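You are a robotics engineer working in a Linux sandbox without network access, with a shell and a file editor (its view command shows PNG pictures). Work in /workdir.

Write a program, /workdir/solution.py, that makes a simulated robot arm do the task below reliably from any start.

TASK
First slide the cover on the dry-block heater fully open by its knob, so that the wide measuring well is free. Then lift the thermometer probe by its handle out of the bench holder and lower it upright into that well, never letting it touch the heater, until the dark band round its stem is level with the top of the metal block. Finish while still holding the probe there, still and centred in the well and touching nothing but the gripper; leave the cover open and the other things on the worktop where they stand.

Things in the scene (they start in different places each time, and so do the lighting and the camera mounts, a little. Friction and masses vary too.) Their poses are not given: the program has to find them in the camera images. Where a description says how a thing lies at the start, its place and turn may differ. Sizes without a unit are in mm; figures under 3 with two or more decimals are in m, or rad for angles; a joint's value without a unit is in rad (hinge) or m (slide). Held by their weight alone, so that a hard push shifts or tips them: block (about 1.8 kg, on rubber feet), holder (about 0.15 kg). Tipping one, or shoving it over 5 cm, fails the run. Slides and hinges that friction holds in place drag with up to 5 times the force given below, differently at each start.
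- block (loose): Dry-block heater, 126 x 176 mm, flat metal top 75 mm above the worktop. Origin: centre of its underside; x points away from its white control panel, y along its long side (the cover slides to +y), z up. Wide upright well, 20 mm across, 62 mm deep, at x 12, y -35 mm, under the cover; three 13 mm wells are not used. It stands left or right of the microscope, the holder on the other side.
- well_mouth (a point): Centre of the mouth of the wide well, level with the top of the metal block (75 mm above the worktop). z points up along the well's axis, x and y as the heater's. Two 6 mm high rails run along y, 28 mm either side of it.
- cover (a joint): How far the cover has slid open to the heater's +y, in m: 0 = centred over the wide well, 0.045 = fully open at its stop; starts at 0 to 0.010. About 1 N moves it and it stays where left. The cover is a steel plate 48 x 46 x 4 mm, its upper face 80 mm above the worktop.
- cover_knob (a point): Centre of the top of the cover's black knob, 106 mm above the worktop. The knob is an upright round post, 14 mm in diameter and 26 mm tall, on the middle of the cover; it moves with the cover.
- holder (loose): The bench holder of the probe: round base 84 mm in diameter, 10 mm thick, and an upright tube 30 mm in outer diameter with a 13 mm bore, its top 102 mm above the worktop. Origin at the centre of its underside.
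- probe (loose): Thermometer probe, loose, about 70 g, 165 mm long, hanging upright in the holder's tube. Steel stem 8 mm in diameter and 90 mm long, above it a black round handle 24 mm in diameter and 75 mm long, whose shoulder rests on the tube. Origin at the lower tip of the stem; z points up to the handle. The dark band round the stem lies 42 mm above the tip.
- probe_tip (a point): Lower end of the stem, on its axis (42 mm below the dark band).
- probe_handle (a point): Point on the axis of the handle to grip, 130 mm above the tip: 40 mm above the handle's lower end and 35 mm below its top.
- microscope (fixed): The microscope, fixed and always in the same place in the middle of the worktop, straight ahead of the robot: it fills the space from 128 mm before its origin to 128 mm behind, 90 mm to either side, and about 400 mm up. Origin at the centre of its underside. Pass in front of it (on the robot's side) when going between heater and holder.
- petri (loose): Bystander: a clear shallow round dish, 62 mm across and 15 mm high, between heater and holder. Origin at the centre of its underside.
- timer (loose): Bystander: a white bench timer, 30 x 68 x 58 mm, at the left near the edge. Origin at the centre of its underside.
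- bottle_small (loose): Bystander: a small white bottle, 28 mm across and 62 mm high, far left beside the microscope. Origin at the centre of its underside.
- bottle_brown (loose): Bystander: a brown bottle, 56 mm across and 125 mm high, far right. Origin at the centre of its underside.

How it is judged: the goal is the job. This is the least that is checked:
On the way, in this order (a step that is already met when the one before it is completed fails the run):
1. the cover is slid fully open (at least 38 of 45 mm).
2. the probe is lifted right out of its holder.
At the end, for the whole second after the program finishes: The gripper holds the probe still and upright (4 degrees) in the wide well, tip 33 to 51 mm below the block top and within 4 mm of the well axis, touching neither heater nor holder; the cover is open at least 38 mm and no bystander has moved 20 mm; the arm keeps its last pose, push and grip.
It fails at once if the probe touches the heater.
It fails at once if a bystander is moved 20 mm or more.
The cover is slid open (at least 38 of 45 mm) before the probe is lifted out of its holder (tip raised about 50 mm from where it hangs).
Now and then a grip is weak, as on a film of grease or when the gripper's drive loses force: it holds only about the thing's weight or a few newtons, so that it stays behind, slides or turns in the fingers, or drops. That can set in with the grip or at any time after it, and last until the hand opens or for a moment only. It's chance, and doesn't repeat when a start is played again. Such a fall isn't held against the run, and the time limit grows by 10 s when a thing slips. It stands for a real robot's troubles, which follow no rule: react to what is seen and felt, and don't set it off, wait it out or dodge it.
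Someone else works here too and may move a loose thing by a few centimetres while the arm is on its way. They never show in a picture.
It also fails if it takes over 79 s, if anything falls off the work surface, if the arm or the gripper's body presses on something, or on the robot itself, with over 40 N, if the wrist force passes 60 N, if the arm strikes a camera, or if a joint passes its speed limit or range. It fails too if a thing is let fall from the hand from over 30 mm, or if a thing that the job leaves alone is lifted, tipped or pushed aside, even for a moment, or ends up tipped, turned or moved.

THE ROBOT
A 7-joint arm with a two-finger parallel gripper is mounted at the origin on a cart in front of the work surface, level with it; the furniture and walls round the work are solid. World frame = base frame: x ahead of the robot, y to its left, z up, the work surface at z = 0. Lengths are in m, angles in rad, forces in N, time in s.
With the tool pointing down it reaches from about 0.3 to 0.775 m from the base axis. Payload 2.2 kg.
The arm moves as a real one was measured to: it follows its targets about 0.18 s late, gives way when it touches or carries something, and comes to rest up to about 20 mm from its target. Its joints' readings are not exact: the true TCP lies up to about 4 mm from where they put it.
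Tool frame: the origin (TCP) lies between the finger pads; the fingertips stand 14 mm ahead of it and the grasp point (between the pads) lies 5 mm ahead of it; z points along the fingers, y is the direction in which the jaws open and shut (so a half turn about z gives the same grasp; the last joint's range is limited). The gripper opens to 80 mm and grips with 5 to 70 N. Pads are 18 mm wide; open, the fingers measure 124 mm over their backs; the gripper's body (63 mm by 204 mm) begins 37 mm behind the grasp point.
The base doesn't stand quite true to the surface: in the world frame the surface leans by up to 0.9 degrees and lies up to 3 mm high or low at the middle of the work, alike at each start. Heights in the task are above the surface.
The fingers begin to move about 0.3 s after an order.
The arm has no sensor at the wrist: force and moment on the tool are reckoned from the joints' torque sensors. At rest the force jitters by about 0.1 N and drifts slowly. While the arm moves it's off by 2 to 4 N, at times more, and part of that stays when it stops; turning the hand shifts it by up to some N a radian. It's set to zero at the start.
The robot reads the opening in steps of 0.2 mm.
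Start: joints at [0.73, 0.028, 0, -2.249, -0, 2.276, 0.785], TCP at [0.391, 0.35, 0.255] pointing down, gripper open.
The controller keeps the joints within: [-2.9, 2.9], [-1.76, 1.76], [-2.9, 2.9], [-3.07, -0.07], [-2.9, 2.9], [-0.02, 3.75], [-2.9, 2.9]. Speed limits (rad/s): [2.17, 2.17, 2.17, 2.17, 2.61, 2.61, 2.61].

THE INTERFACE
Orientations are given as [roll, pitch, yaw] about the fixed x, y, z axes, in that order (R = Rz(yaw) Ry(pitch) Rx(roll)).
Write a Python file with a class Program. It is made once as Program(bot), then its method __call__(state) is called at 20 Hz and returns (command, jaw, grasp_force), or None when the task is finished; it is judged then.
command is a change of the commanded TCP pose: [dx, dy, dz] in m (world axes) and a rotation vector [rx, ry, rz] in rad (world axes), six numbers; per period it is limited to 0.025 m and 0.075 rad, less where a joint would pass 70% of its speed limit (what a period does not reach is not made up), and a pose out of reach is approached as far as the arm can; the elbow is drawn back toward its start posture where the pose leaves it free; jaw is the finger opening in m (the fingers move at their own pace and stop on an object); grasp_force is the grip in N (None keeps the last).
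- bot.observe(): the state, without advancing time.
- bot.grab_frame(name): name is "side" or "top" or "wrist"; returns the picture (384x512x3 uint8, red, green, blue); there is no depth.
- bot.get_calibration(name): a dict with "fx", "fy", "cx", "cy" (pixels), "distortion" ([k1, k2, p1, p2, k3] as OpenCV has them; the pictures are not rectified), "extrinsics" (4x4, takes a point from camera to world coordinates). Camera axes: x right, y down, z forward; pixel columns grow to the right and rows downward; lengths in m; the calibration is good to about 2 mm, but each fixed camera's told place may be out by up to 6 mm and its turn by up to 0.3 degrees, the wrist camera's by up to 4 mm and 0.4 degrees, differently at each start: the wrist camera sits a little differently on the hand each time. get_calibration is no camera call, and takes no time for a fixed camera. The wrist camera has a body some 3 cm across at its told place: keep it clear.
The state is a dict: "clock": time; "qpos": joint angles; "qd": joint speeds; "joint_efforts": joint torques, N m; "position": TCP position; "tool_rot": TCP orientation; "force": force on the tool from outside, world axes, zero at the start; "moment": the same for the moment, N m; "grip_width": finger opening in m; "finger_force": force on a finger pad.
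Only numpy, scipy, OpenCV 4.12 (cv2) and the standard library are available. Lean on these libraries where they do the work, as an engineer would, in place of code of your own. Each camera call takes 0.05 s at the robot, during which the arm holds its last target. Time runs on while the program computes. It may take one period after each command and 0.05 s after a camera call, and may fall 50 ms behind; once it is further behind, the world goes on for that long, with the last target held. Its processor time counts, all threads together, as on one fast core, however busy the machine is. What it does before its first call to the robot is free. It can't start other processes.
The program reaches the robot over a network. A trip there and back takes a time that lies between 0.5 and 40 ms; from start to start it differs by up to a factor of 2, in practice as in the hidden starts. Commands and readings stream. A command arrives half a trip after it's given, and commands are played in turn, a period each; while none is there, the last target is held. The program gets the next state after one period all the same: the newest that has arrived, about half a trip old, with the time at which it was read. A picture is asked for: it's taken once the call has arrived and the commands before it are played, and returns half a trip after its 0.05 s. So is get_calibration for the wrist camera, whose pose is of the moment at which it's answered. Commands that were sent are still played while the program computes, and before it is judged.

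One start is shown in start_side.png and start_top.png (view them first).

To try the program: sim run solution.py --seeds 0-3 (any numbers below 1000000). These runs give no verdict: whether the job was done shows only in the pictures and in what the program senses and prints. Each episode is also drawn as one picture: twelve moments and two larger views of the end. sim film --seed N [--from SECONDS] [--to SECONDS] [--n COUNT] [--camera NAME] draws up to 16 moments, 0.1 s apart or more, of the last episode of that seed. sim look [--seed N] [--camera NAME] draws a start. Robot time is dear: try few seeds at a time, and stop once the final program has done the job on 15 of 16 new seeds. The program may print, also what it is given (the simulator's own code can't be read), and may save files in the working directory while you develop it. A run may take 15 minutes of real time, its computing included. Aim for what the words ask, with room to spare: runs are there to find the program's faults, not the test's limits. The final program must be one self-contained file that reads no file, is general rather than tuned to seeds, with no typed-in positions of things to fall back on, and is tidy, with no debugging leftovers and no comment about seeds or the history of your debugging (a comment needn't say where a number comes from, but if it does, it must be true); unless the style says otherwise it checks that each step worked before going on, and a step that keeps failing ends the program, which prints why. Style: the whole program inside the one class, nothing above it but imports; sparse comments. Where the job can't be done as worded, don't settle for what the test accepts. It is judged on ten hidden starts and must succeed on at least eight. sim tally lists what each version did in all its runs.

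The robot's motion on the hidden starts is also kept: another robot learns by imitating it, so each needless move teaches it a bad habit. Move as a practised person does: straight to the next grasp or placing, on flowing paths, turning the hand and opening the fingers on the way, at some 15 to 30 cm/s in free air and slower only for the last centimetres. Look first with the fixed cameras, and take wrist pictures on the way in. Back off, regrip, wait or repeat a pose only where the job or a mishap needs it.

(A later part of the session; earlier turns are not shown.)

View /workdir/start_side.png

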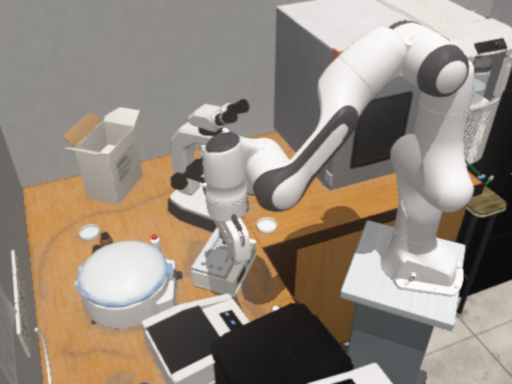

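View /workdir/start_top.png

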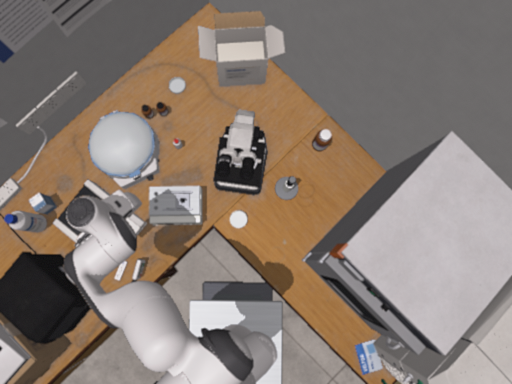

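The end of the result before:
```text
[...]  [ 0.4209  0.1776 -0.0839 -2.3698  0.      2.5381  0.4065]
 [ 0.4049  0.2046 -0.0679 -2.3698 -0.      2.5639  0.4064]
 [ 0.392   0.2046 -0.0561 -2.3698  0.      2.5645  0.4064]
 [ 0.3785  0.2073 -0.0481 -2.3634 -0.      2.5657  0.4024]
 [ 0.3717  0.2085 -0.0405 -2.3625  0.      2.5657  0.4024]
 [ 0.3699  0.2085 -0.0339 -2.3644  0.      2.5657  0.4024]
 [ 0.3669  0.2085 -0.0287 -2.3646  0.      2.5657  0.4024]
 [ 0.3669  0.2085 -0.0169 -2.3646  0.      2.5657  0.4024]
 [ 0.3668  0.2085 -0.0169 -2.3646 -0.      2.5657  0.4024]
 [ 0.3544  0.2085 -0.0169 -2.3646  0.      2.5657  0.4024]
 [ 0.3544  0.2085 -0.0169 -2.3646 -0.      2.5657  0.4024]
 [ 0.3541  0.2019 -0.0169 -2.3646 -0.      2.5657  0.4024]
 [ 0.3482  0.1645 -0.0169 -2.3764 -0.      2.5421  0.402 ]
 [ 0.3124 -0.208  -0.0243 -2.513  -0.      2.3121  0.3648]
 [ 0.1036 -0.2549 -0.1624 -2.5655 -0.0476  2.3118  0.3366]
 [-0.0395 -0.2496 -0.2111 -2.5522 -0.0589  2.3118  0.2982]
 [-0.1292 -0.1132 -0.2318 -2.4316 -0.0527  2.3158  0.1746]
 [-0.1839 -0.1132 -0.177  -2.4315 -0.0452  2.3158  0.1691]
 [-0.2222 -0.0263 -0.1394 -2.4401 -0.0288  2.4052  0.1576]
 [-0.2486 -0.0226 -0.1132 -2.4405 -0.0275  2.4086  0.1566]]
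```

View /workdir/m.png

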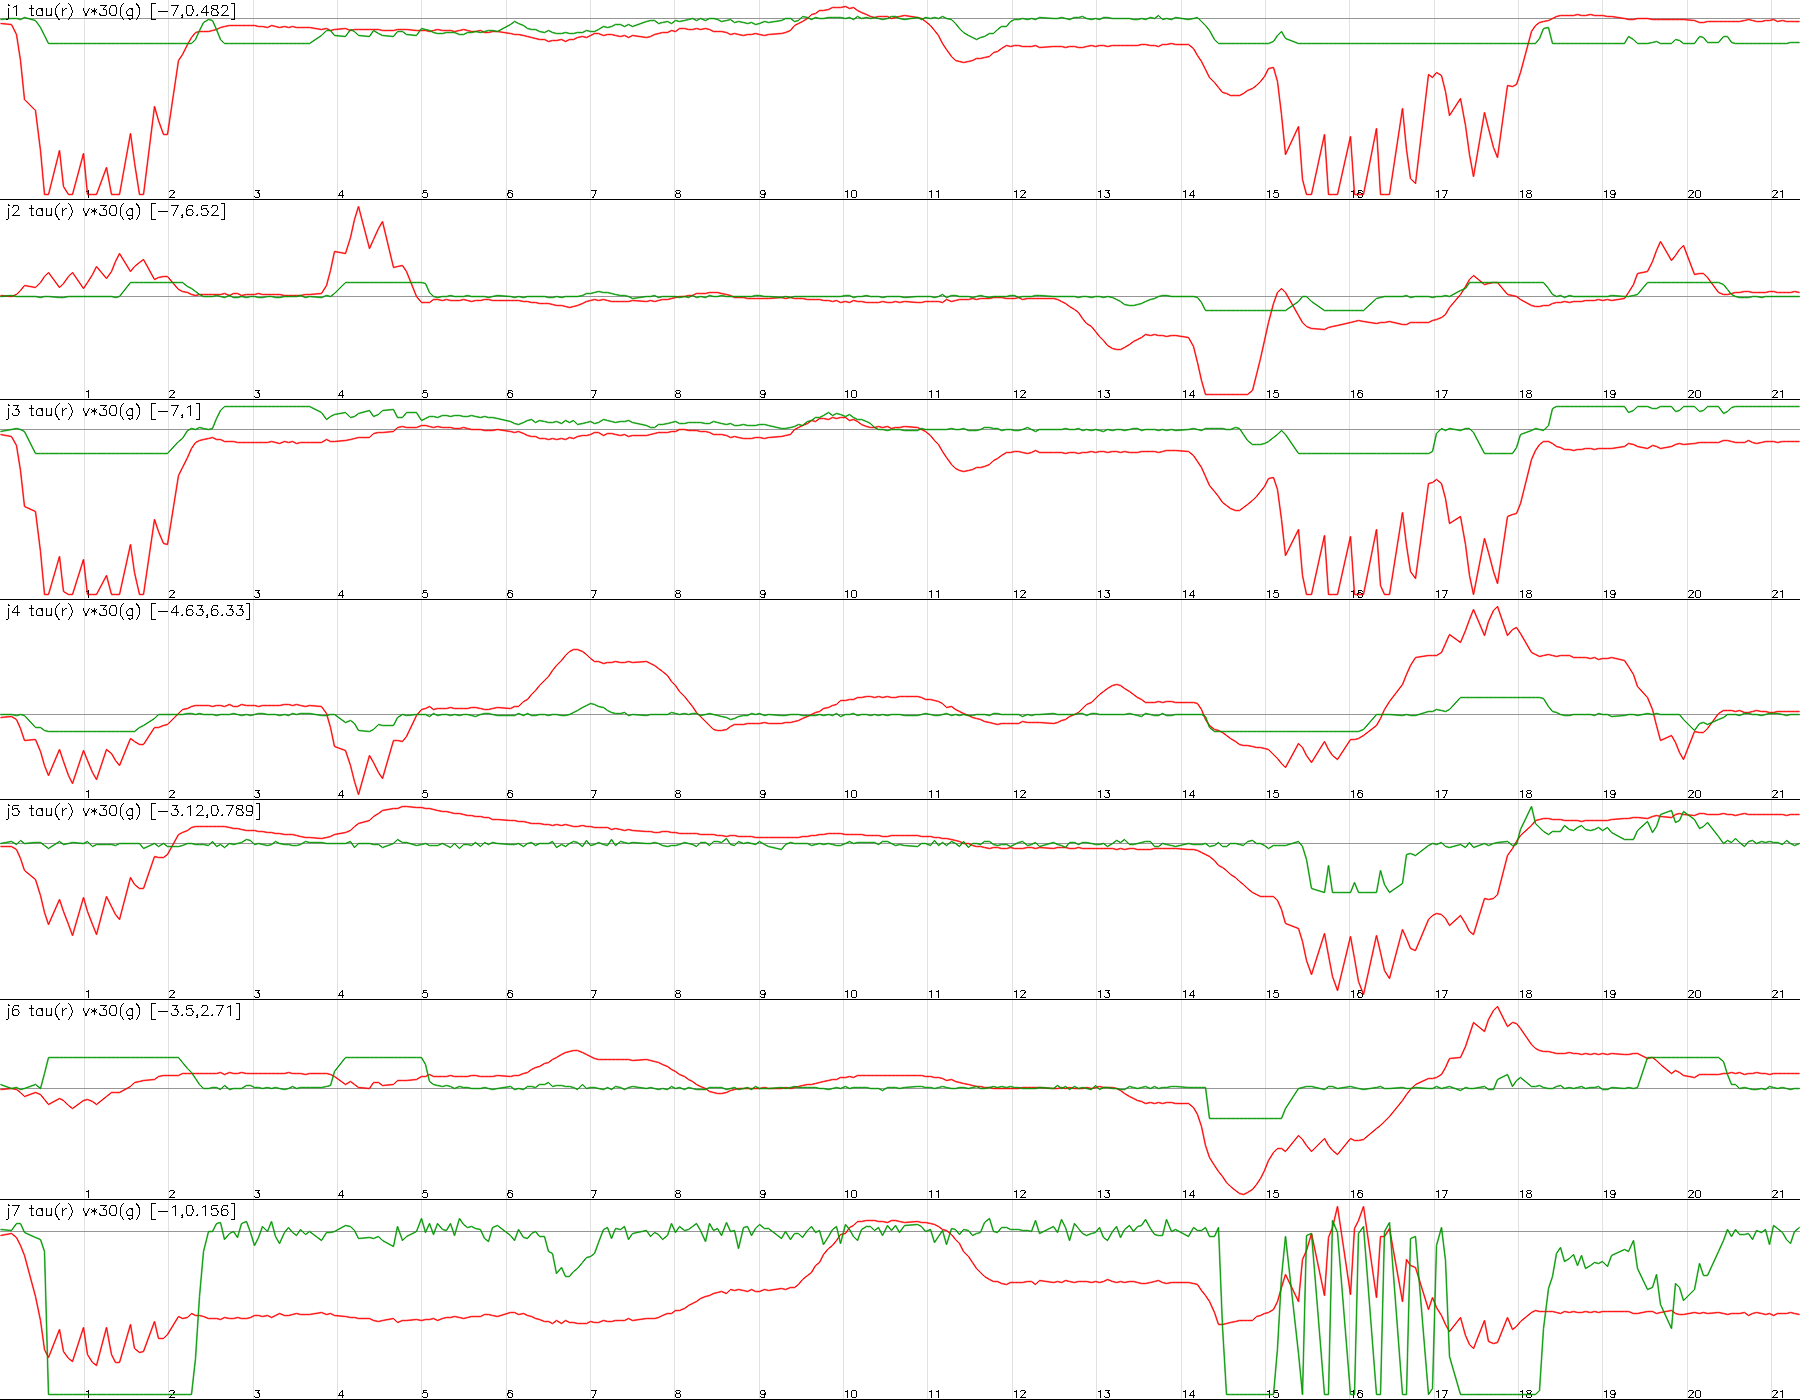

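```bash
cd /workdir; which gcc cc g++; cat > arm.py <<'E'
from u import *
MS=[4.97,.647,3.229,3.588,1.226,1.667,1.6]
CM=[(.004,.002,-.048),(-.003,-.029,.003),(.028,.039,-.067),(-.053,.104,.027),(-.012,.041,-.038),(.06,-.014,-.011),(.005,0,.11)]
IN=[.01,.02,.03,.025,.02,.005,.007]
def mass(q):
    T=np.eye(4);Z=[];O=[];M=np.zeros((7,7))
    for i,((a,d,al),t) in enumerate(zip(DH,q)):
        ca,sa=(1,0) if al==0 else (0,al);c,s=np.cos(t),np.sin(t)
        T=T@np.array([[c,-s,0,a],[s*ca,c*ca,-sa,-d*sa],[s*sa,c*sa,ca,d*ca],[0,0,0,1]]);Z.append(T[:3,2]);O.append(T[:3,3])
        z=np.array(Z);Jv=np.cross(z,T[:3,:3]@CM[i]+T[:3,3]-np.array(O));M[:i+1,:i+1]+=MS[i]*Jv@Jv.T+IN[i]*z@z.T
    return M
P0=dict(Kq=[40,30,50,25,35,25,10.],Dq=[4,6,5,5,3,2,1.],Kx=[750,15],Dx=[37,2],fr=[.7,1.4,.6,1.7,.7,.6,.45],bias=[0,-1.4,0,1.3,0,0,0],arm=[.3,.1],delay=[.03],lp=[.03],ns=[.03])
def unpack(x):
    P={};i=0
    for k,v in P0.items():
        v=np.array(v,float);z=x[...,i:i+len(v)];P[k]=v+z if k=='bias' else v*np.exp(z);i+=len(v)
    return P
NP=sum(map(len,P0.values()))
def mats(P,J,M,dt):
    I=np.eye(7);r=lambda a:np.repeat(a,3,-1)
    K=np.einsum('ai,na,aj->nij',J,r(P['Kx']),J)+P['Kq'][:,None]*I
    D=np.einsum('ai,na,aj->nij',J,r(P['Dx']),J)+P['Dq'][:,None]*I
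    M=(M+np.repeat(P['arm'],[4,3],-1)[:,None]*I)/dt
    return K,M,M+D
mv=lambda A,x:np.einsum('nij,nj->ni',A,x)
def step(P,K,M,A,q,v,qt,dt,ext=0):
    b=mv(M,v)+mv(K,qt-q)-P['bias']+ext;v=v.copy()
    for it in range(4):
        for j in range(7):
            r=b[:,j]-(A[:,j]*v).sum(1)+A[:,j,j]*v[:,j];v[:,j]=(r-np.clip(r,-P['fr'][:,j],P['fr'][:,j]))/A[:,j,j]
    return q+v*dt,v
E
cat > fit.py <<'E'
from arm import *
log,pics=pickle.load(open('d/ex1.pkl','rb'))
Q=np.array([l[0]['qpos'] for l in log]);t=np.array([l[0]['clock'] for l in log])
qs=np.array([0.73, 0.028, 0, -2.249, 0, 2.276, 0.785]);p0,R0,_=fk(Q[0])
tc=np.r_[t[1:]-.05,t[-1]]
def targets(ns):
    q=Q[0].copy();QT=[]
    for st,p,y in log:
        Rt=Ro.from_euler('z',y-.73).as_matrix()@R0
        for k in range(3):
            a,R,J=fk(q);Ji=np.linalg.pinv(J)
            q=q+Ji@np.r_[p-a,Ro.from_matrix(Rt@R.T).as_rotvec()]+(np.eye(7)-Ji@J)[:,2]*-q[2]*ns*(k==0)
        QT.append(q)
    return np.array(QT)
best=min((np.abs(targets(n)[:-4,2]-Q[4:,2]).mean(),n) for n in(.02,.025,.03,.035,.04,.05));print(best)
QT=targets(best[1]);dt=.01;T=np.arange(0,t[-1]+dt,dt)
kt=np.c_[tc,tc+.0499].ravel();kq=np.stack([np.vstack([Q[0],QT[:-1]]),QT],1).reshape(-1,7)
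JM=[(fk(q)[2],mass(q)) for q in Q]
def res(X):
    P=unpack(X);n=len(X);q=np.tile(Q[0],(n,1));v=q*0;f=q.copy();out=[];i=0
    G=np.stack([np.interp(T[:,None]-P['delay'][:,0],kt,kq[:,j]) for j in range(7)],-1)
    for k,tt in enumerate(T):
        if i<len(t) and tt>=t[i]-1e-6:
            J,M=JM[i];out.append(np.c_[(q-Q[i])@J.T*[1e3,1e3,1e3,200,200,200],(q-Q[i])*30]);K,M,A=mats(P,J,M,dt);i+=1
        f+=(G[k]-f)*(1-np.exp(-dt/P['lp']));q,v=step(P,K,M,A,q,v,f,dt)
    return np.c_[np.hstack(out),X*3]
x=np.zeros(NP)
for it in range(14):
    r=res(np.vstack([x,x+np.eye(NP)*.02]));Jc=(r[1:]-r[0]).T/.02
    C=np.array([x-np.linalg.solve(Jc.T@Jc+l*np.eye(NP),Jc.T@r[0]) for l in(0,10,100,1e3,1e4,1e5,1e9)]);rr=res(C);k=(rr**2).sum(1).argmin();x=C[k]
    print(it,rr[k,:-NP].reshape(-1,13).std(0)[:6])
print(unpack(x));np.save('d/armx.npy',x)
E
time python3 fit.py
```

```text
(np.float64(0.007307524018061769), 0.03)
0 [0.732  1.3763 1.1393 0.3174 0.6653 0.2978]
1 [0.5238 0.706  0.6403 0.2363 0.4941 0.1771]
2 [0.5338 0.5481 0.4643 0.2425 0.3834 0.189 ]
3 [0.4982 0.4775 0.4257 0.2427 0.3469 0.1774]
4 [0.4988 0.4617 0.4184 0.226  0.2654 0.1761]
5 [0.4885 0.4516 0.4292 0.2143 0.2161 0.1759]
6 [0.4856 0.4547 0.4255 0.2102 0.2078 0.1764]
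7 [0.4844 0.4516 0.4252 0.2102 0.2082 0.1767]
8 [0.4844 0.4523 0.4246 0.2102 0.2077 0.1766]
9 [0.4845 0.4523 0.4245 0.2102 0.2077 0.1766]
10 [0.4845 0.4523 0.4245 0.2102 0.2077 0.1766]
11 [0.4845 0.4523 0.4245 0.2102 0.2077 0.1766]
12 [0.4845 0.4523 0.4245 0.2102 0.2077 0.1766]
13 [0.4845 0.4523 0.4245 0.2102 0.2077 0.1766]
{'Kq': array([89.9139, 31.0945, 51.2844, 19.7114, 20.2295, 37.8407, 10.8704]), 'Dq': array([7.3735, 5.9752, 9.0763, 6.7212, 2.9977, 4.259 , 1.0332]), 'Kx': array([356.5039,  16.2741]), 'Dx': array([28.6265,  2.5235]), 'fr': array([0.7602, 0.9769, 0.5556, 1.0045, 0.7214, 0.9134, 0.4544]), 'bias': array([-0.1043, -0.6946, -0.497 ,  0.7366, -0.3065, -0.4738, -0.128 ]), 'arm': array([0.1525, 0.1242]), 'delay': array([0.0682]), 'lp': array([0.0298]), 'ns': array([0.03])}
which: no gcc in (/usr/local/sbin:/usr/local/bin:/usr/sbin:/usr/bin:/sbin:/bin)
which: no cc in (/usr/local/sbin:/usr/local/bin:/usr/sbin:/usr/bin:/sbin:/bin)
which: no g++ in (/usr/local/sbin:/usr/local/bin:/usr/sbin:/usr/bin:/sbin:/bin)

real	0m15.536s
user	0m15.935s
sys	0m0.104s
```

```bash
cd /workdir; mkdir -p wr; for s in $(seq 0 39); do p=$(sim look --seed $s --camera wrist | cut -d' ' -f2); mv $p wr/$s.png; done
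python3 -c "
from u import *
log,pics=pickle.load(open('d/ex1.pkl','rb'))
im,c=pics[8][:2];im2,c2=pics[13][:2];c0=pics[0][1]
W=np.array([tri([(c,a),(c2,b),(c0,d)]) for a,b,d in zip([(138,96),(167.5,75.5),(198.5,54)],[(84,101),(124,71.5),(168,40.5)],[(389,167.5),(414.5,154.5),(441,141)])]);print(W,np.linalg.norm(np.diff(W,axis=0),axis=1))
yaw=np.arctan2(*(W[2]-W[0])[[1,0]]);print(yaw)
out=[]
for i in(8,13,19):
    im,c=pics[i][:2]
    T=np.eye(4);T[:3,:3]=Ro.from_euler('z',yaw).as_matrix();T[:3,3]=W[1]
    c=dict(c,extrinsics=np.linalg.inv(T)@c['extrinsics'])
    r=rect(im,c,0,-.09,.07,-.17,.04,.00025)[...,::-1].copy()
    r=(255*(r/255)**.7).astype('u1')
    for x in range(-80,70,10):cv2.putText(r,'-%d'%x if 0 else str(x),(12,(70-x)*4+4),0,.35,(0,255,255));r[(70-x)*4,:10]=255
    for y in range(-160,40,10):cv2.putText(r,str(y),((40-y)*4-10,22),0,.35,(0,255,255));r[:10,(40-y)*4]=255
    out.append(r)
out.append(cv2.resize((255*(pics[34][0][115:355,90:405,::-1]/255)**.6).astype('u1'),out[0].shape[1::-1],interpolation=cv2.INTER_CUBIC))
cv2.imwrite('m.png',np.vstack([np.hstack(out[:2]),np.hstack(out[2:])]))
I=[(255*(cv2.imread(f'wr/{i}.png')/255)**.6).astype('u1') for i in range(12)]
I=[cv2.resize(np.hstack([i[264:384,40:150],i[310:420][0:0].reshape(120,0,3),i[264:384,310:420]]),None,fx=3,fy=3,interpolation=cv2.INTER_CUBIC) for i in I]
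cv2.imwrite('m2.png',np.vstack([np.hstack(I[i:i+3]) for i in range(0,12,3)]))
"
```

View /workdir/m.png

View /workdir/m2.png

```text
[[0.4853 0.256  0.0815]
 [0.5078 0.2486 0.0824]
 [0.5303 0.2411 0.0836]] [0.0237 0.0237]
-0.3182297922271311
```

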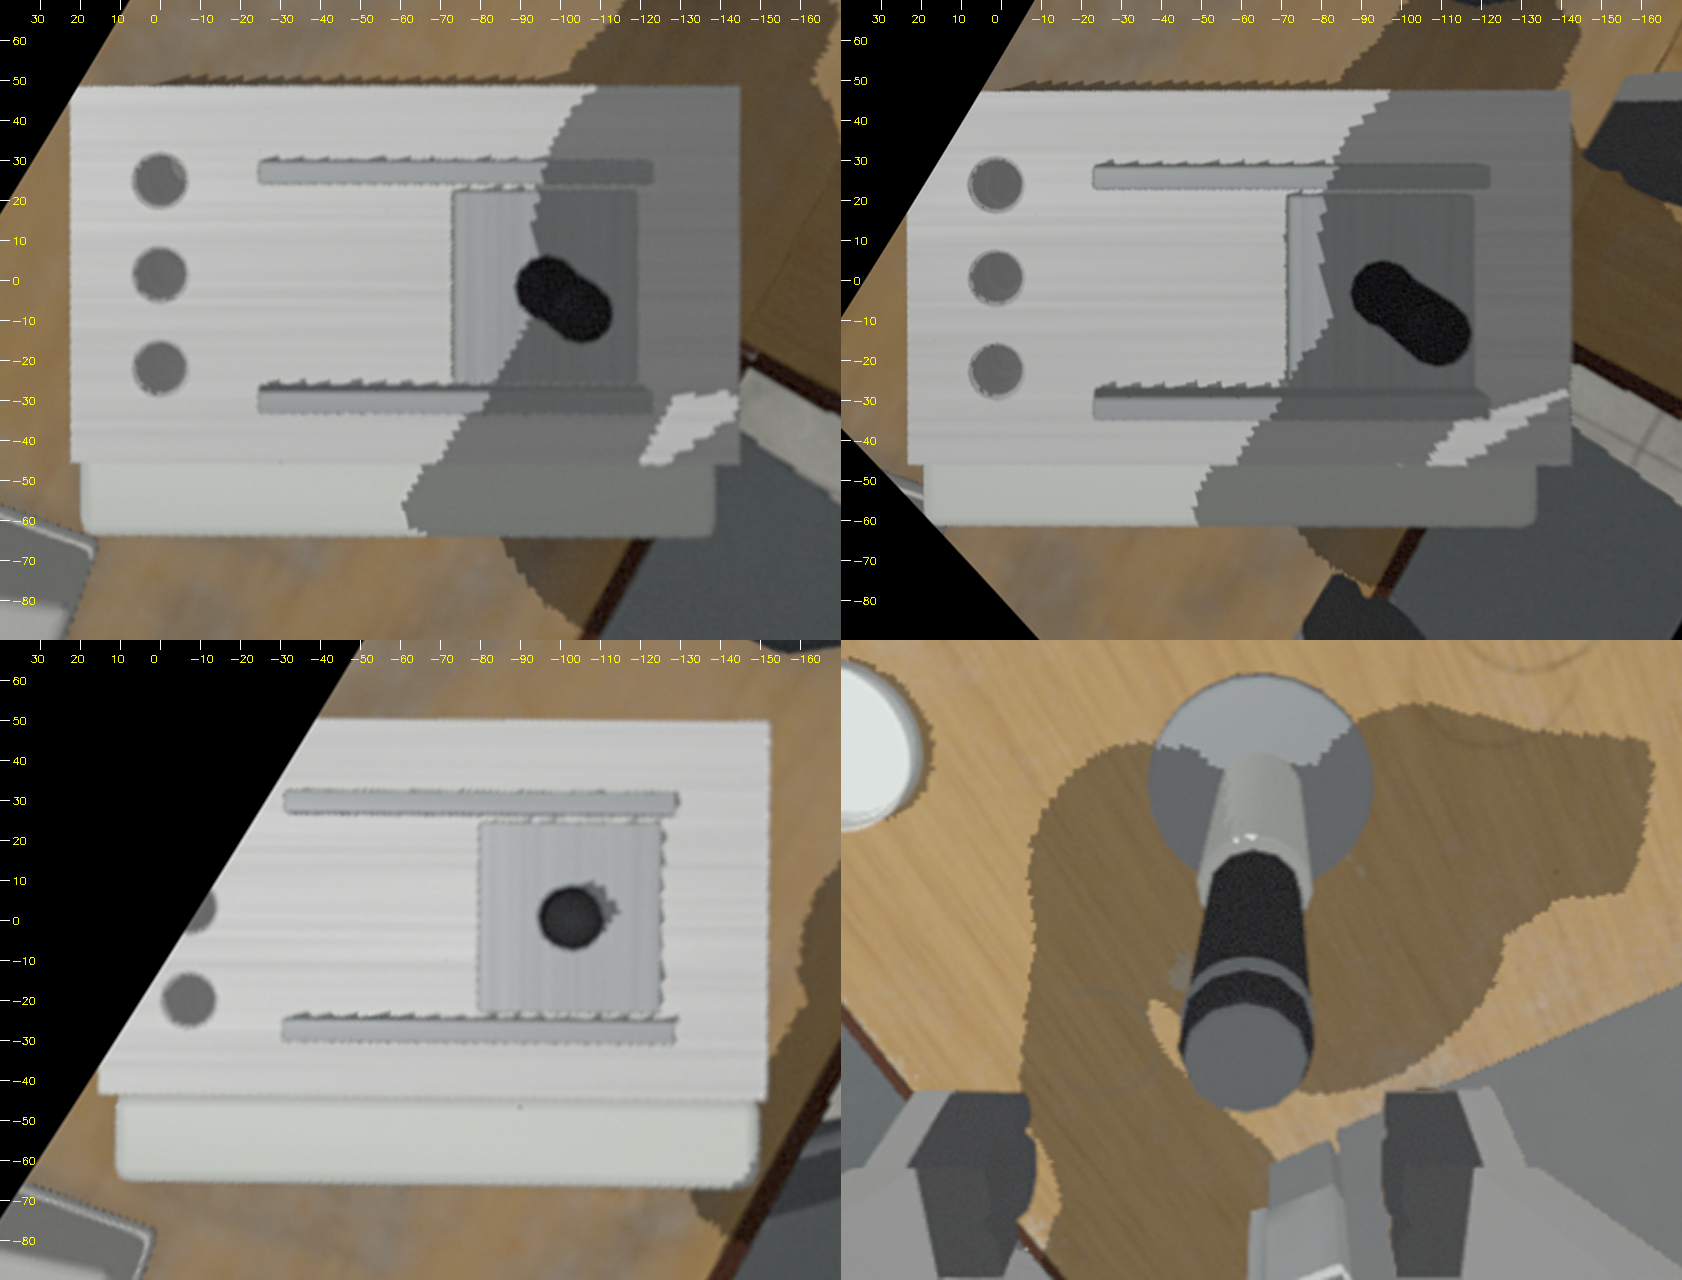

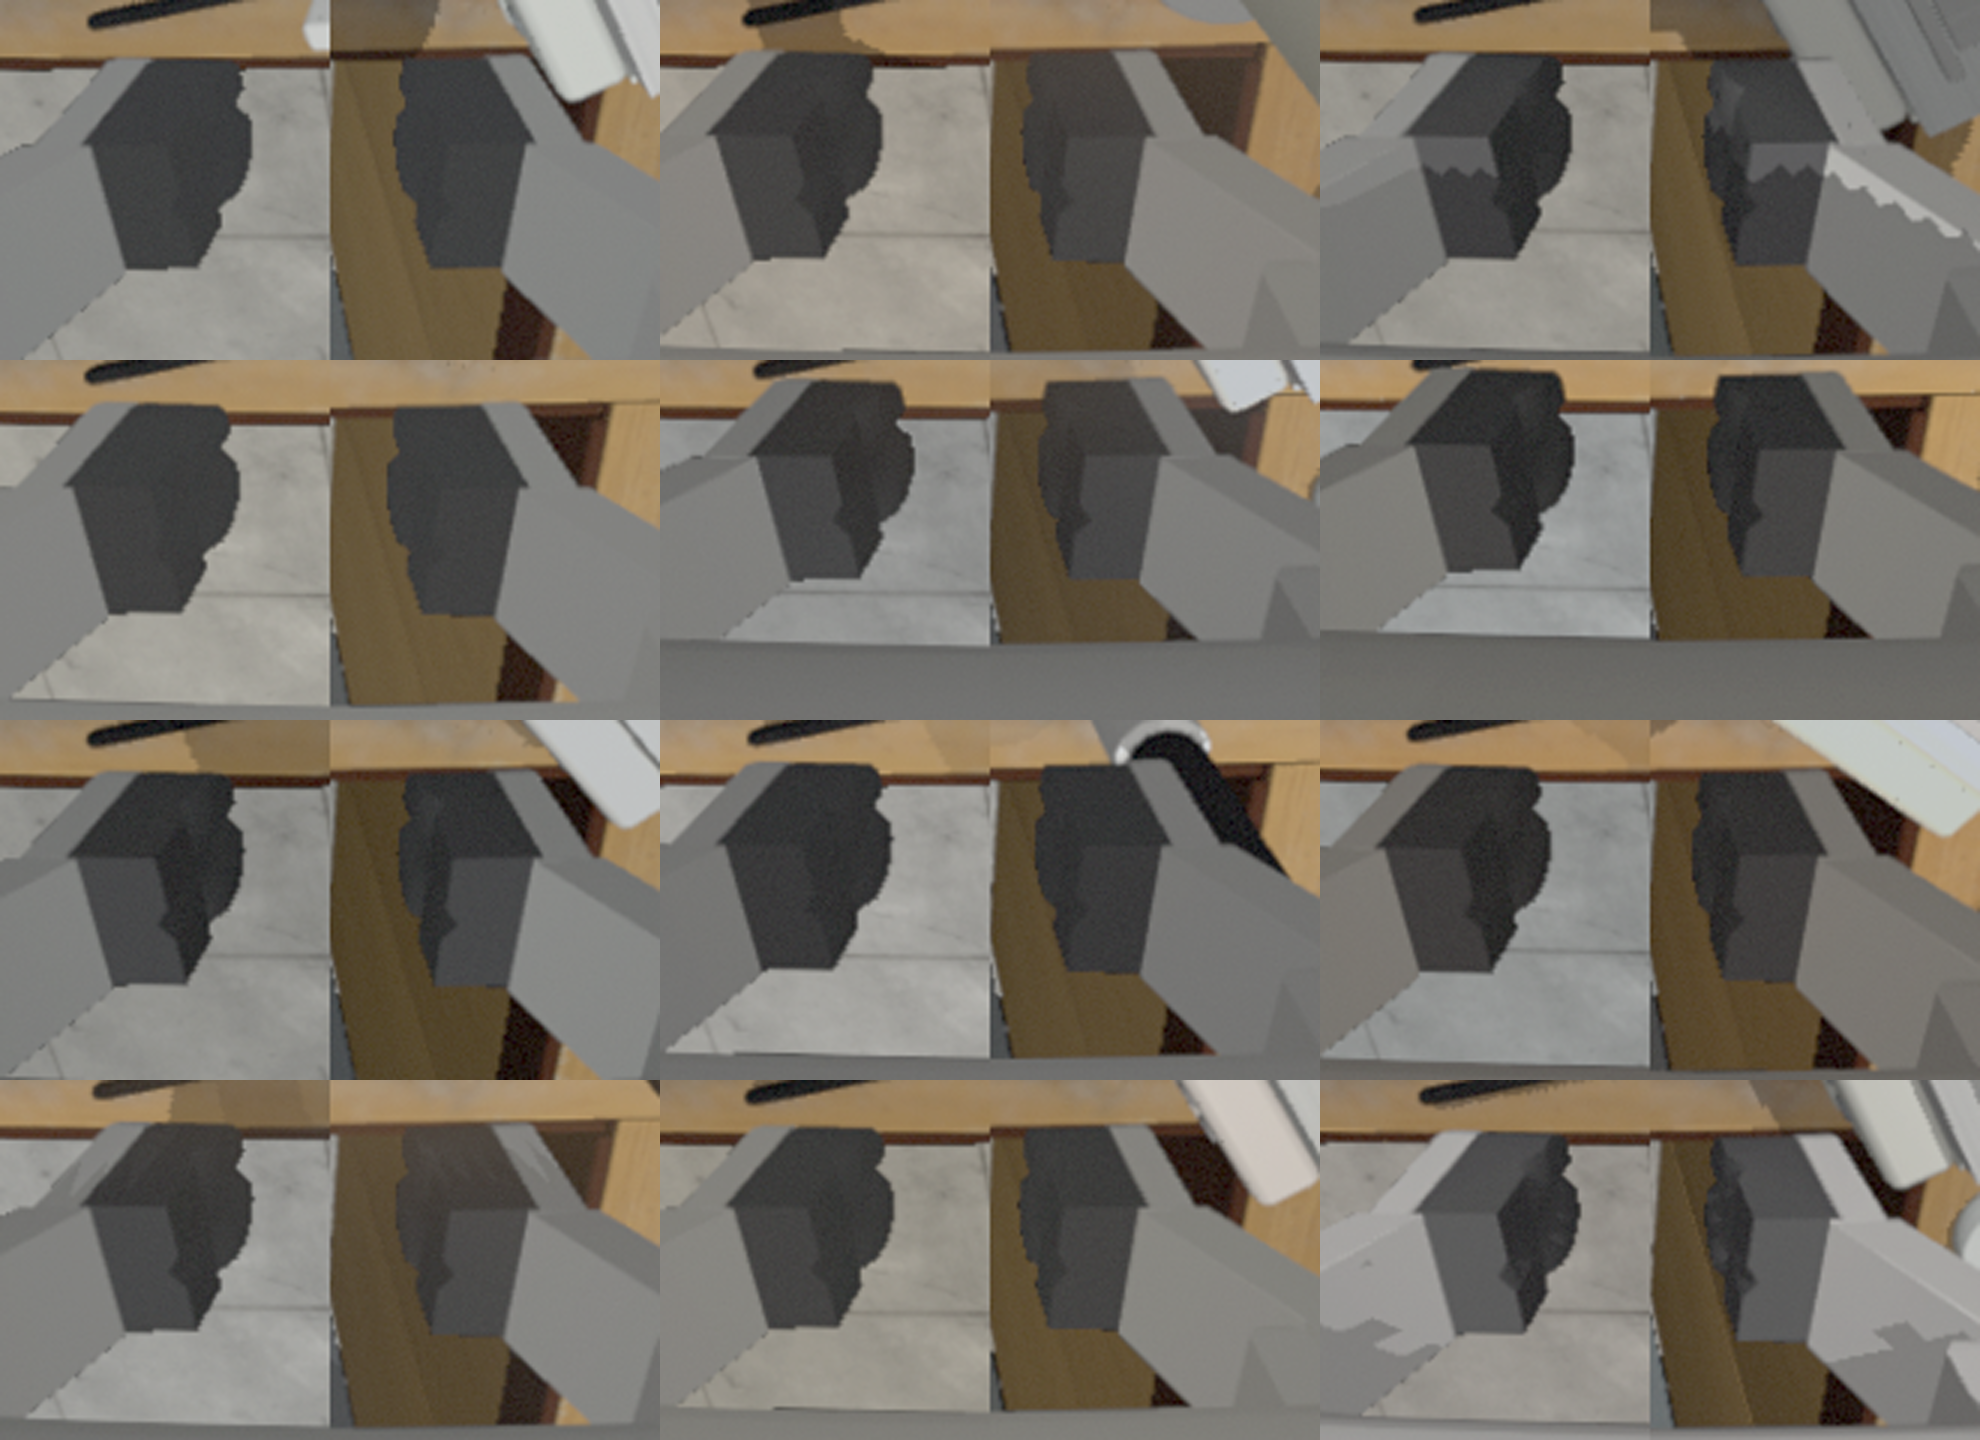

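```bash
cd /workdir; cat > vis.part <<'E'
    # ---- Outlines: rows of (point, tangent, outward direction, kind of edge) ----

    @staticmethod
    def line(a, b, outward, kind, count):
        a, b = np.asarray(a, float), np.asarray(b, float)
        rows = np.empty((count, 10))
        rows[:, :3] = a + np.outer((np.arange(count) + 0.5) / count, b - a)
        rows[:, 3:6], rows[:, 6:9], rows[:, 9] = (b - a) / norm(b - a), outward, kind
        return rows

    @staticmethod
    def arc(centre, radius, kind, count, middle=0.0, half=np.pi):
        angle = middle + half * ((2 * np.arange(count) + 1) / count - 1)
        rows = np.zeros((count, 10))
        rows[:, 6], rows[:, 7], rows[:, 9] = np.cos(angle), np.sin(angle), kind
        rows[:, 3], rows[:, 4] = -rows[:, 7], rows[:, 6]
        rows[:, :3] = centre + radius * rows[:, 6:9]
        return rows

    def post(self, eye, xy, radius, low, high, kind, sides, foot=0, head=0):
        """Silhouette of an upright cylinder seen from above, with point counts for its parts."""
        dx, dy = eye[:2] - xy
        facing = np.arctan2(dy, dx)
        half = np.arccos(min(0.99, radius / (np.hypot(dx, dy) + 1e-9)))
        parts = [self.arc([*xy, low], radius, kind, foot, facing, half),
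                 self.arc([*xy, high], radius, kind, head, facing + np.pi, np.pi - half)]
        for angle in (facing - half, facing + half):
            out = np.array([np.cos(angle), np.sin(angle), 0])
            x, y = xy + radius * out[:2]
            parts.append(self.line([x, y, low], [x, y, high], out, kind, sides))
        return np.vstack(parts)

    @staticmethod
    def placed(parts, origin, rot):
        rows = np.vstack(parts)
        rows[:, :9] = (rows[:, :9].reshape(-1, 3) @ rot.T).reshape(-1, 9)
        rows[:, :3] += origin
        return rows

    @staticmethod
    def heater_axes(pose):
        return Rotation.from_euler("zxy", pose[[3, 5, 6]]).as_matrix()

    def heater_outline(self, pose, eye):
        """pose: well mouth (3), yaw, cover travel, two tilts."""
        rot = self.heater_axes(pose)
        side, near, far = self.PLATE
        pitch, row = self.SMALL_WELLS
        parts = [self.post((eye - pose[:3]) @ rot, [0, pose[4]], 0.007, 0.005, 0.031, self.DARK, 4, 6, 10),
                 self.arc([0, 0, 0], 0.01, self.DARK, 36 if self.well_shows else 0),
                 self.line([side, near, 0], [side, far, 0], [1, 0, 0], self.GREY, 14),
                 self.line([-side, near, 0], [side, near, 0], [0, -1, 0], self.LIGHT, 8),
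                 self.line([-side, far, 0], [side, far, 0], [0, 1, 0], self.LIGHT, 8)]
        parts += [self.arc([x, row, 0], 0.0065, self.DARK, 10) for x in (-pitch, 0, pitch)]
        return self.placed(parts, pose[:3], rot)

    def holder_outline(self, pose, eye):
        """pose: centre of the underside (3), sideways offset of the probe (2)."""
        eye = eye - pose[:3]
        facing = np.arctan2(eye[1], eye[0])
        parts = [self.post(eye, pose[3:], 0.012, 0.102, 0.16, self.DARK, 12, 8),
                 self.arc([*pose[3:], 0.177], 0.012, self.ANY, 16),
                 self.arc([0, 0, 0.01], 0.042, self.GREY, 32, facing, 2.4)]
        return self.placed(parts, pose[:3], np.eye(3))

    @staticmethod
    def probe_axes(pose):
        return Rotation.from_euler("xy", [np.pi + pose[4], pose[3]]).as_matrix()

    def probe_outline(self, pose, eye):
        """pose, in the tool frame: where the axis passes the pads (2), stick-out to the tip, pitch, roll."""
        rot = self.probe_axes(pose)
        tip = self.tip_in_hand(pose)
        eye = (eye - tip) @ rot
        parts = [self.post(eye, [0, 0], 0.004, 0.0, 0.036, self.ANY, 10, 6),
                 self.post(eye, [0, 0], 0.012, 0.09, 0.118, self.DARK, 8, 12)]
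        return self.placed(parts, tip, rot)

    def tip_in_hand(self, pose):
        return np.array([pose[0], pose[1], self.PAD]) - pose[2] * self.probe_axes(pose)[:, 2]

    def pad_outline(self, shift, eye):
        """The dark finger pads in the tool frame."""
        parts = []
        for mirror in (np.array([1, 1, 1]), np.array([1, -1, 1])):
            for a, b, outward in self.PAD_EDGES:
                ends = (np.array([a, b]) / 1000 + [0, self.state["grip_width"] / 2, 0]) * mirror
                parts.append(self.line(*ends, outward * mirror, self.DARK, 8))
        return self.placed(parts, shift, np.eye(3))

    # ---- Matching outlines to pictures ----

    @staticmethod
    def project(view, points):
        local = (points - view.pose[:3, 3]) @ view.pose[:3, :3]
        flat = np.clip(local[..., :2] / np.maximum(local[..., 2:], 1e-3), -1.2, 1.2)
        lens = view.lens
        flat *= 1 + lens["distortion"][0] * (flat[..., :1] ** 2 + flat[..., 1:] ** 2)
        return flat * [lens["fx"], lens["fy"]] + [lens["cx"], lens["cy"]]

    @staticmethod
    def sample(image, pixels):
        return cv2.remap(image, pixels.astype(np.float32), None, cv2.INTER_LINEAR)

    def pixel_normals(self, view, rows):
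        pixels = self.project(view, rows[:, :3])
        along = self.project(view, rows[:, :3] + 1e-4 * rows[:, 3:6]) - pixels
        out = self.project(view, rows[:, :3] + 1e-4 * rows[:, 6:9]) - pixels
        normals = along[:, ::-1] * [1, -1] / (norm(along, axis=1, keepdims=True) + 1e-12)
        return pixels, normals * np.sign(np.sum(normals * out, axis=1, keepdims=True))

    def edge_field(self, view, blur):
        """Soft unit gradients of brightness and of woodiness, which shadows hardly change."""
        red, green, blue = cv2.split(cv2.GaussianBlur(view.image, (0, 0), blur))
        total = red + green + blue + 30
        field = []
        for channel, floor in ((cv2.log(total), 0.06), ((red - blue) / total, 0.025)):
            gx, gy = (cv2.Sobel(channel, -1, i, 1 - i, scale=blur / 8) for i in (1, 0))
            scale = view.clear / cv2.sqrt(gx * gx + gy * gy + floor ** 2)
            field += [gx * scale, gy * scale]
        return cv2.merge(field)

    def search(self, view, outline, poses, shifts, blur):
        """The best of the poses, each tried at all the shifts in its xy plane."""
        field = self.edge_field(view, blur)
        best, best_score = None, -np.inf
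        for pose in poses:
            rows = outline(pose, view.pose[:3, 3])
            rows = rows[rows[:, 9] != self.ANY]
            normals = self.pixel_normals(view, rows)[1]
            kind = rows[:, 9:]
            weights = np.hstack([normals * (kind == self.DARK) - normals * (kind == self.LIGHT),
                                 normals * (kind == self.GREY)])
            seen = self.sample(field, self.project(view, rows[:, :3] + shifts[:, None]))
            scores = seen.reshape(len(shifts), -1) @ weights.ravel().astype(np.float32)
            if scores.max() > best_score:
                best, best_score = pose.copy(), scores.max()
                best[:3] += shifts[scores.argmax()]
        return best

    @staticmethod
    def grid(reach_x, reach_y, step):
        x, y = np.meshgrid(*(step * np.arange(-round(r / step), round(r / step) + 1) for r in (reach_x, reach_y)))
        return np.column_stack([x.ravel(), y.ravel(), np.zeros(x.size)])

    def edge_offsets(self, view, pixels, normals, kind, reach):
        """Distance along each normal to the edge of the right kind, and whether there is one."""
        steps = np.arange(-reach - 1.5, reach + 1.6, 0.5)
        profile = self.sample(view.image, pixels[:, None] + steps[:, None] * normals[:, None])
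        inner, outer = profile[:, :-4], profile[:, 4:]
        strength = norm(outer - inner, axis=2)
        total = profile.sum(axis=2) + 30
        wood = (profile[..., 0] - profile[..., 2]) / total
        rise, browner = total[:, 4:] - total[:, :-4], wood[:, 4:] - wood[:, :-4] > 0.05
        kind = kind[:, None]
        fits = np.select([kind == self.DARK, kind == self.LIGHT, kind == self.GREY],
                         [rise > 0, (rise < 0) | browner, browner], True)
        contrast = (strength / (total[:, 4:] + total[:, :-4]))[:, 1:-1]
        before, peak, after = strength[:, :-2], strength[:, 1:-1], strength[:, 2:]
        merit = (peak > before) * (peak >= after) * (peak > 10) * fits[:, 1:-1] * np.sqrt(contrast)
        merit = merit * np.exp(-0.5 * (steps[3:-3] / reach) ** 2)
        pick = np.arange(len(pixels)), merit.argmax(axis=1)
        fraction = (after - before)[pick] / np.maximum((2 * peak - before - after)[pick], 1e-6) / 2
        found = merit[pick] > 0
        return np.where(found, steps[3:-3][pick[1]] + 0.5 * fraction, 0), found

    def refine(self, view, outline, pose, spread, prior=None, reaches=(5, 3, 2)):
        """Robust fit of an outline to the nearby edges; spread is how far each number may be from the prior."""
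        prior = pose if prior is None else prior
        spread, eye = np.asarray(spread), view.pose[:3, 3]
        for reach in reaches:
            rows = outline(pose, eye)
            pixels, normals = self.pixel_normals(view, rows)
            visible = self.sample(view.clear, pixels[None])[0] > 0.99
            offsets, found = self.edge_offsets(view, pixels, normals, rows[:, 9], reach)
            found &= visible
            nudged = np.array([outline(pose + d, eye)[:, :3] for d in np.diag(spread * 0.01)])
            slopes = 100 * np.sum((self.project(view, nudged) - pixels) * normals, axis=2).T
            change = np.zeros(len(pose))
            for scale in np.geomspace(reach * 0.6, 0.5, 6):
                weighted = slopes.T * found / (1 + ((offsets - slopes @ change) / scale) ** 2)
                change = np.linalg.solve(weighted @ slopes + np.eye(len(pose)),
                                         weighted @ offsets + (prior - pose) / spread)
            pose = pose + change * spread
        matched = found & (np.abs(offsets - slopes @ change) < 0.9)
        return SimpleNamespace(pose=pose, matched=matched, visible=visible,
                               share=matched.sum() / max(visible.sum(), 0.6 * len(visible)))
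E
cat > vt.py <<'E'
from u import *
from numpy.linalg import norm
from types import SimpleNamespace
from scipy.spatial.transform import Rotation
exec('''class V:
    DARK,LIGHT,GREY,ANY=range(4)
    PLATE=(.047,-.049,.119);SMALL_WELLS=(.0235,.0963);PAD=.005;well_shows=False;state={'grip_width':.0806}
'''+open('vis.part').read())
v=V()
def mk(im,c,T=None):
    cl=np.zeros(im.shape[:2],'f4');cl[4:-4,4:-4]=1
    return SimpleNamespace(image=im.astype('f4'),lens=c,pose=c['extrinsics'] if T is None else T,clear=cl)
def draw(view,rows,m=None,s=3,box=None,txt=''):
    im=cv2.resize((255*(view.image[...,::-1]/255)**.7).astype('u1'),None,fx=s,fy=s,interpolation=cv2.INTER_CUBIC)
    px=(v.project(view,rows[:,:3])+.5)*s
    for i,p in enumerate(px):cv2.circle(im,(int(p[0]),int(p[1])),1,(0,255,0) if m is None or m[i] else (0,0,255),-1)
    if box: im=cv2.getRectSubPix(im,box,tuple(map(float,np.clip((px.min(0)+px.max(0))/2,np.array(box)/2,np.array([512,384])*s-np.array(box)/2))))
    return cv2.putText(im,txt,(2,14),0,.5,(0,255,255))
def mont(I,n,fn='m.png'):
    I=I+[I[0]*0]*(-len(I)%n);cv2.imwrite(fn,np.vstack([np.hstack(I[i:i+n]) for i in range(0,len(I),n)]))
def TT(st):
    T=np.eye(4);T[:3,:3]=Ro.from_euler('xyz',st['tool_rot']).as_matrix();T[:3,3]=st['position'];return T
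D=pickle.load(open('d/g_1799216453661574306.pkl','rb'))
cw=D['wrist'][1];MOUNT=np.linalg.inv(TT(D['st']))@cw['extrinsics']
E
cat > t1.py <<'E'
from vt import *
import time
c=dict(cw,extrinsics=MOUNT)
L=np.array([(150,58),(83,143),(91,146),(126,268),(198,267),(230,59)])/3+[40,264]-.33
R=(np.array([(486,56),(533,142),(526,146),(502,268),(432,267),(410,58)])-[330,0])/3+[310,264]-.33
Z=[.014,-.004,-.004,-.004,-.004,.014]
l=np.array([hit(c,p,z)[0] for p,z in zip(L,Z)]);r=np.array([hit(c,p,z)[0] for p,z in zip(R,Z)]);print(l*1e3,r*1e3)
P=((l*[1,-1,1]+r)/2-[0,.0403,0])*1e3
V.PAD_EDGES=[(P[0],P[1],(0,1,0)),(P[2],P[3],(0,1,0)),(P[3],P[4],(-1,0,0)),(P[5],P[0],(1,0,0))];print(P)
S=[]
for i in range(40):
    w=mk(cv2.imread(f'wr/{i}.png')[...,::-1],c);t=time.process_time()
    p=v.search(w,v.pad_outline,[np.array([0,0,z]) for z in(-.003,0,.003)],v.grid(.008,.006,.001),1.5)
    f=v.refine(w,v.pad_outline,p,[.004]*3);S.append(f.pose);print(i,f.pose*1e3,f.share,round(time.process_time()-t,3))
print(np.mean(S,0)*1e3,np.std(S,0)*1e3)
I=[];I2=[]
for i in range(80):
    w=mk(cv2.imread(f'tops/{i}.png')[...,::-1],D['top'][1]);t=time.process_time()
    p=v.search(w,v.heater_outline,[np.array([.52,y,.075,a,.005,0,0]) for y in(-.26,.22) for a in np.arange(-.4,.41,.1)],v.grid(.15,.14,.005),1.)
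    f=v.refine(w,v.heater_outline,p,[.01,.01,.002,.1,.003,.001,.001],reaches=(2,2))
    p=v.search(w,v.holder_outline,[np.array([x,-np.sign(p[1])*y,0,0,0]) for x in(.42,.58) for y in(.16,.32)],v.grid(.08,.08,.004),1.)
    g=v.refine(w,v.holder_outline,p,[.01,.01,.002,.0005,.0005],reaches=(2,2))
    print(i,f.pose[:5],round(f.share,2),g.pose[:3],round(g.share,2),round(time.process_time()-t,2))
    I.append(np.hstack([draw(w,v.heater_outline(f.pose,w.pose[:3,3]),f.matched,2,(150,120),str(i)),draw(w,v.holder_outline(g.pose,w.pose[:3,3])[::2],g.matched[::2],2,(90,120))]))
mont(I,8)
E
OMP_NUM_THREADS=1 python3 t1.py
```

View /workdir/m.png

```text
[[  1.4496 -51.5662  14.    ]
 [  3.8202 -49.2062  -4.    ]
 [  3.4299 -48.4019  -4.    ]
 [-14.4331 -48.3757  -4.    ]
 [-14.0184 -39.7728  -4.    ]
 [  1.4399 -41.1258  14.    ]] [[  1.9971  52.8182  14.    ]
 [  4.3232  51.3217  -4.    ]
 [  3.7924  50.6407  -4.    ]
 [-13.9455  50.6104  -4.    ]
 [-13.6264  42.4482  -4.    ]
 [  1.7798  43.0904  14.    ]]
[[  1.7233  11.8922  14.    ]
 [  4.0717   9.964   -4.    ]
 [  3.6111   9.2213  -4.    ]
 [-14.1893   9.1931  -4.    ]
 [-13.8224   0.8105  -4.    ]
 [  1.6099   1.8081  14.    ]]
Traceback (most recent call last):
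  File "/workdir/t1.py", line 13, in <module>
    p=v.search(w,v.pad_outline,[np.array([0,0,z]) for z in(-.003,0,.003)],v.grid(.008,.006,.001),1.5)
  File "<string>", line 141, in search
numpy._core._exceptions._UFuncOutputCastingError: Cannot cast ufunc 'add' output from dtype('float64') to dtype('int64') with casting rule 'same_kind'
```

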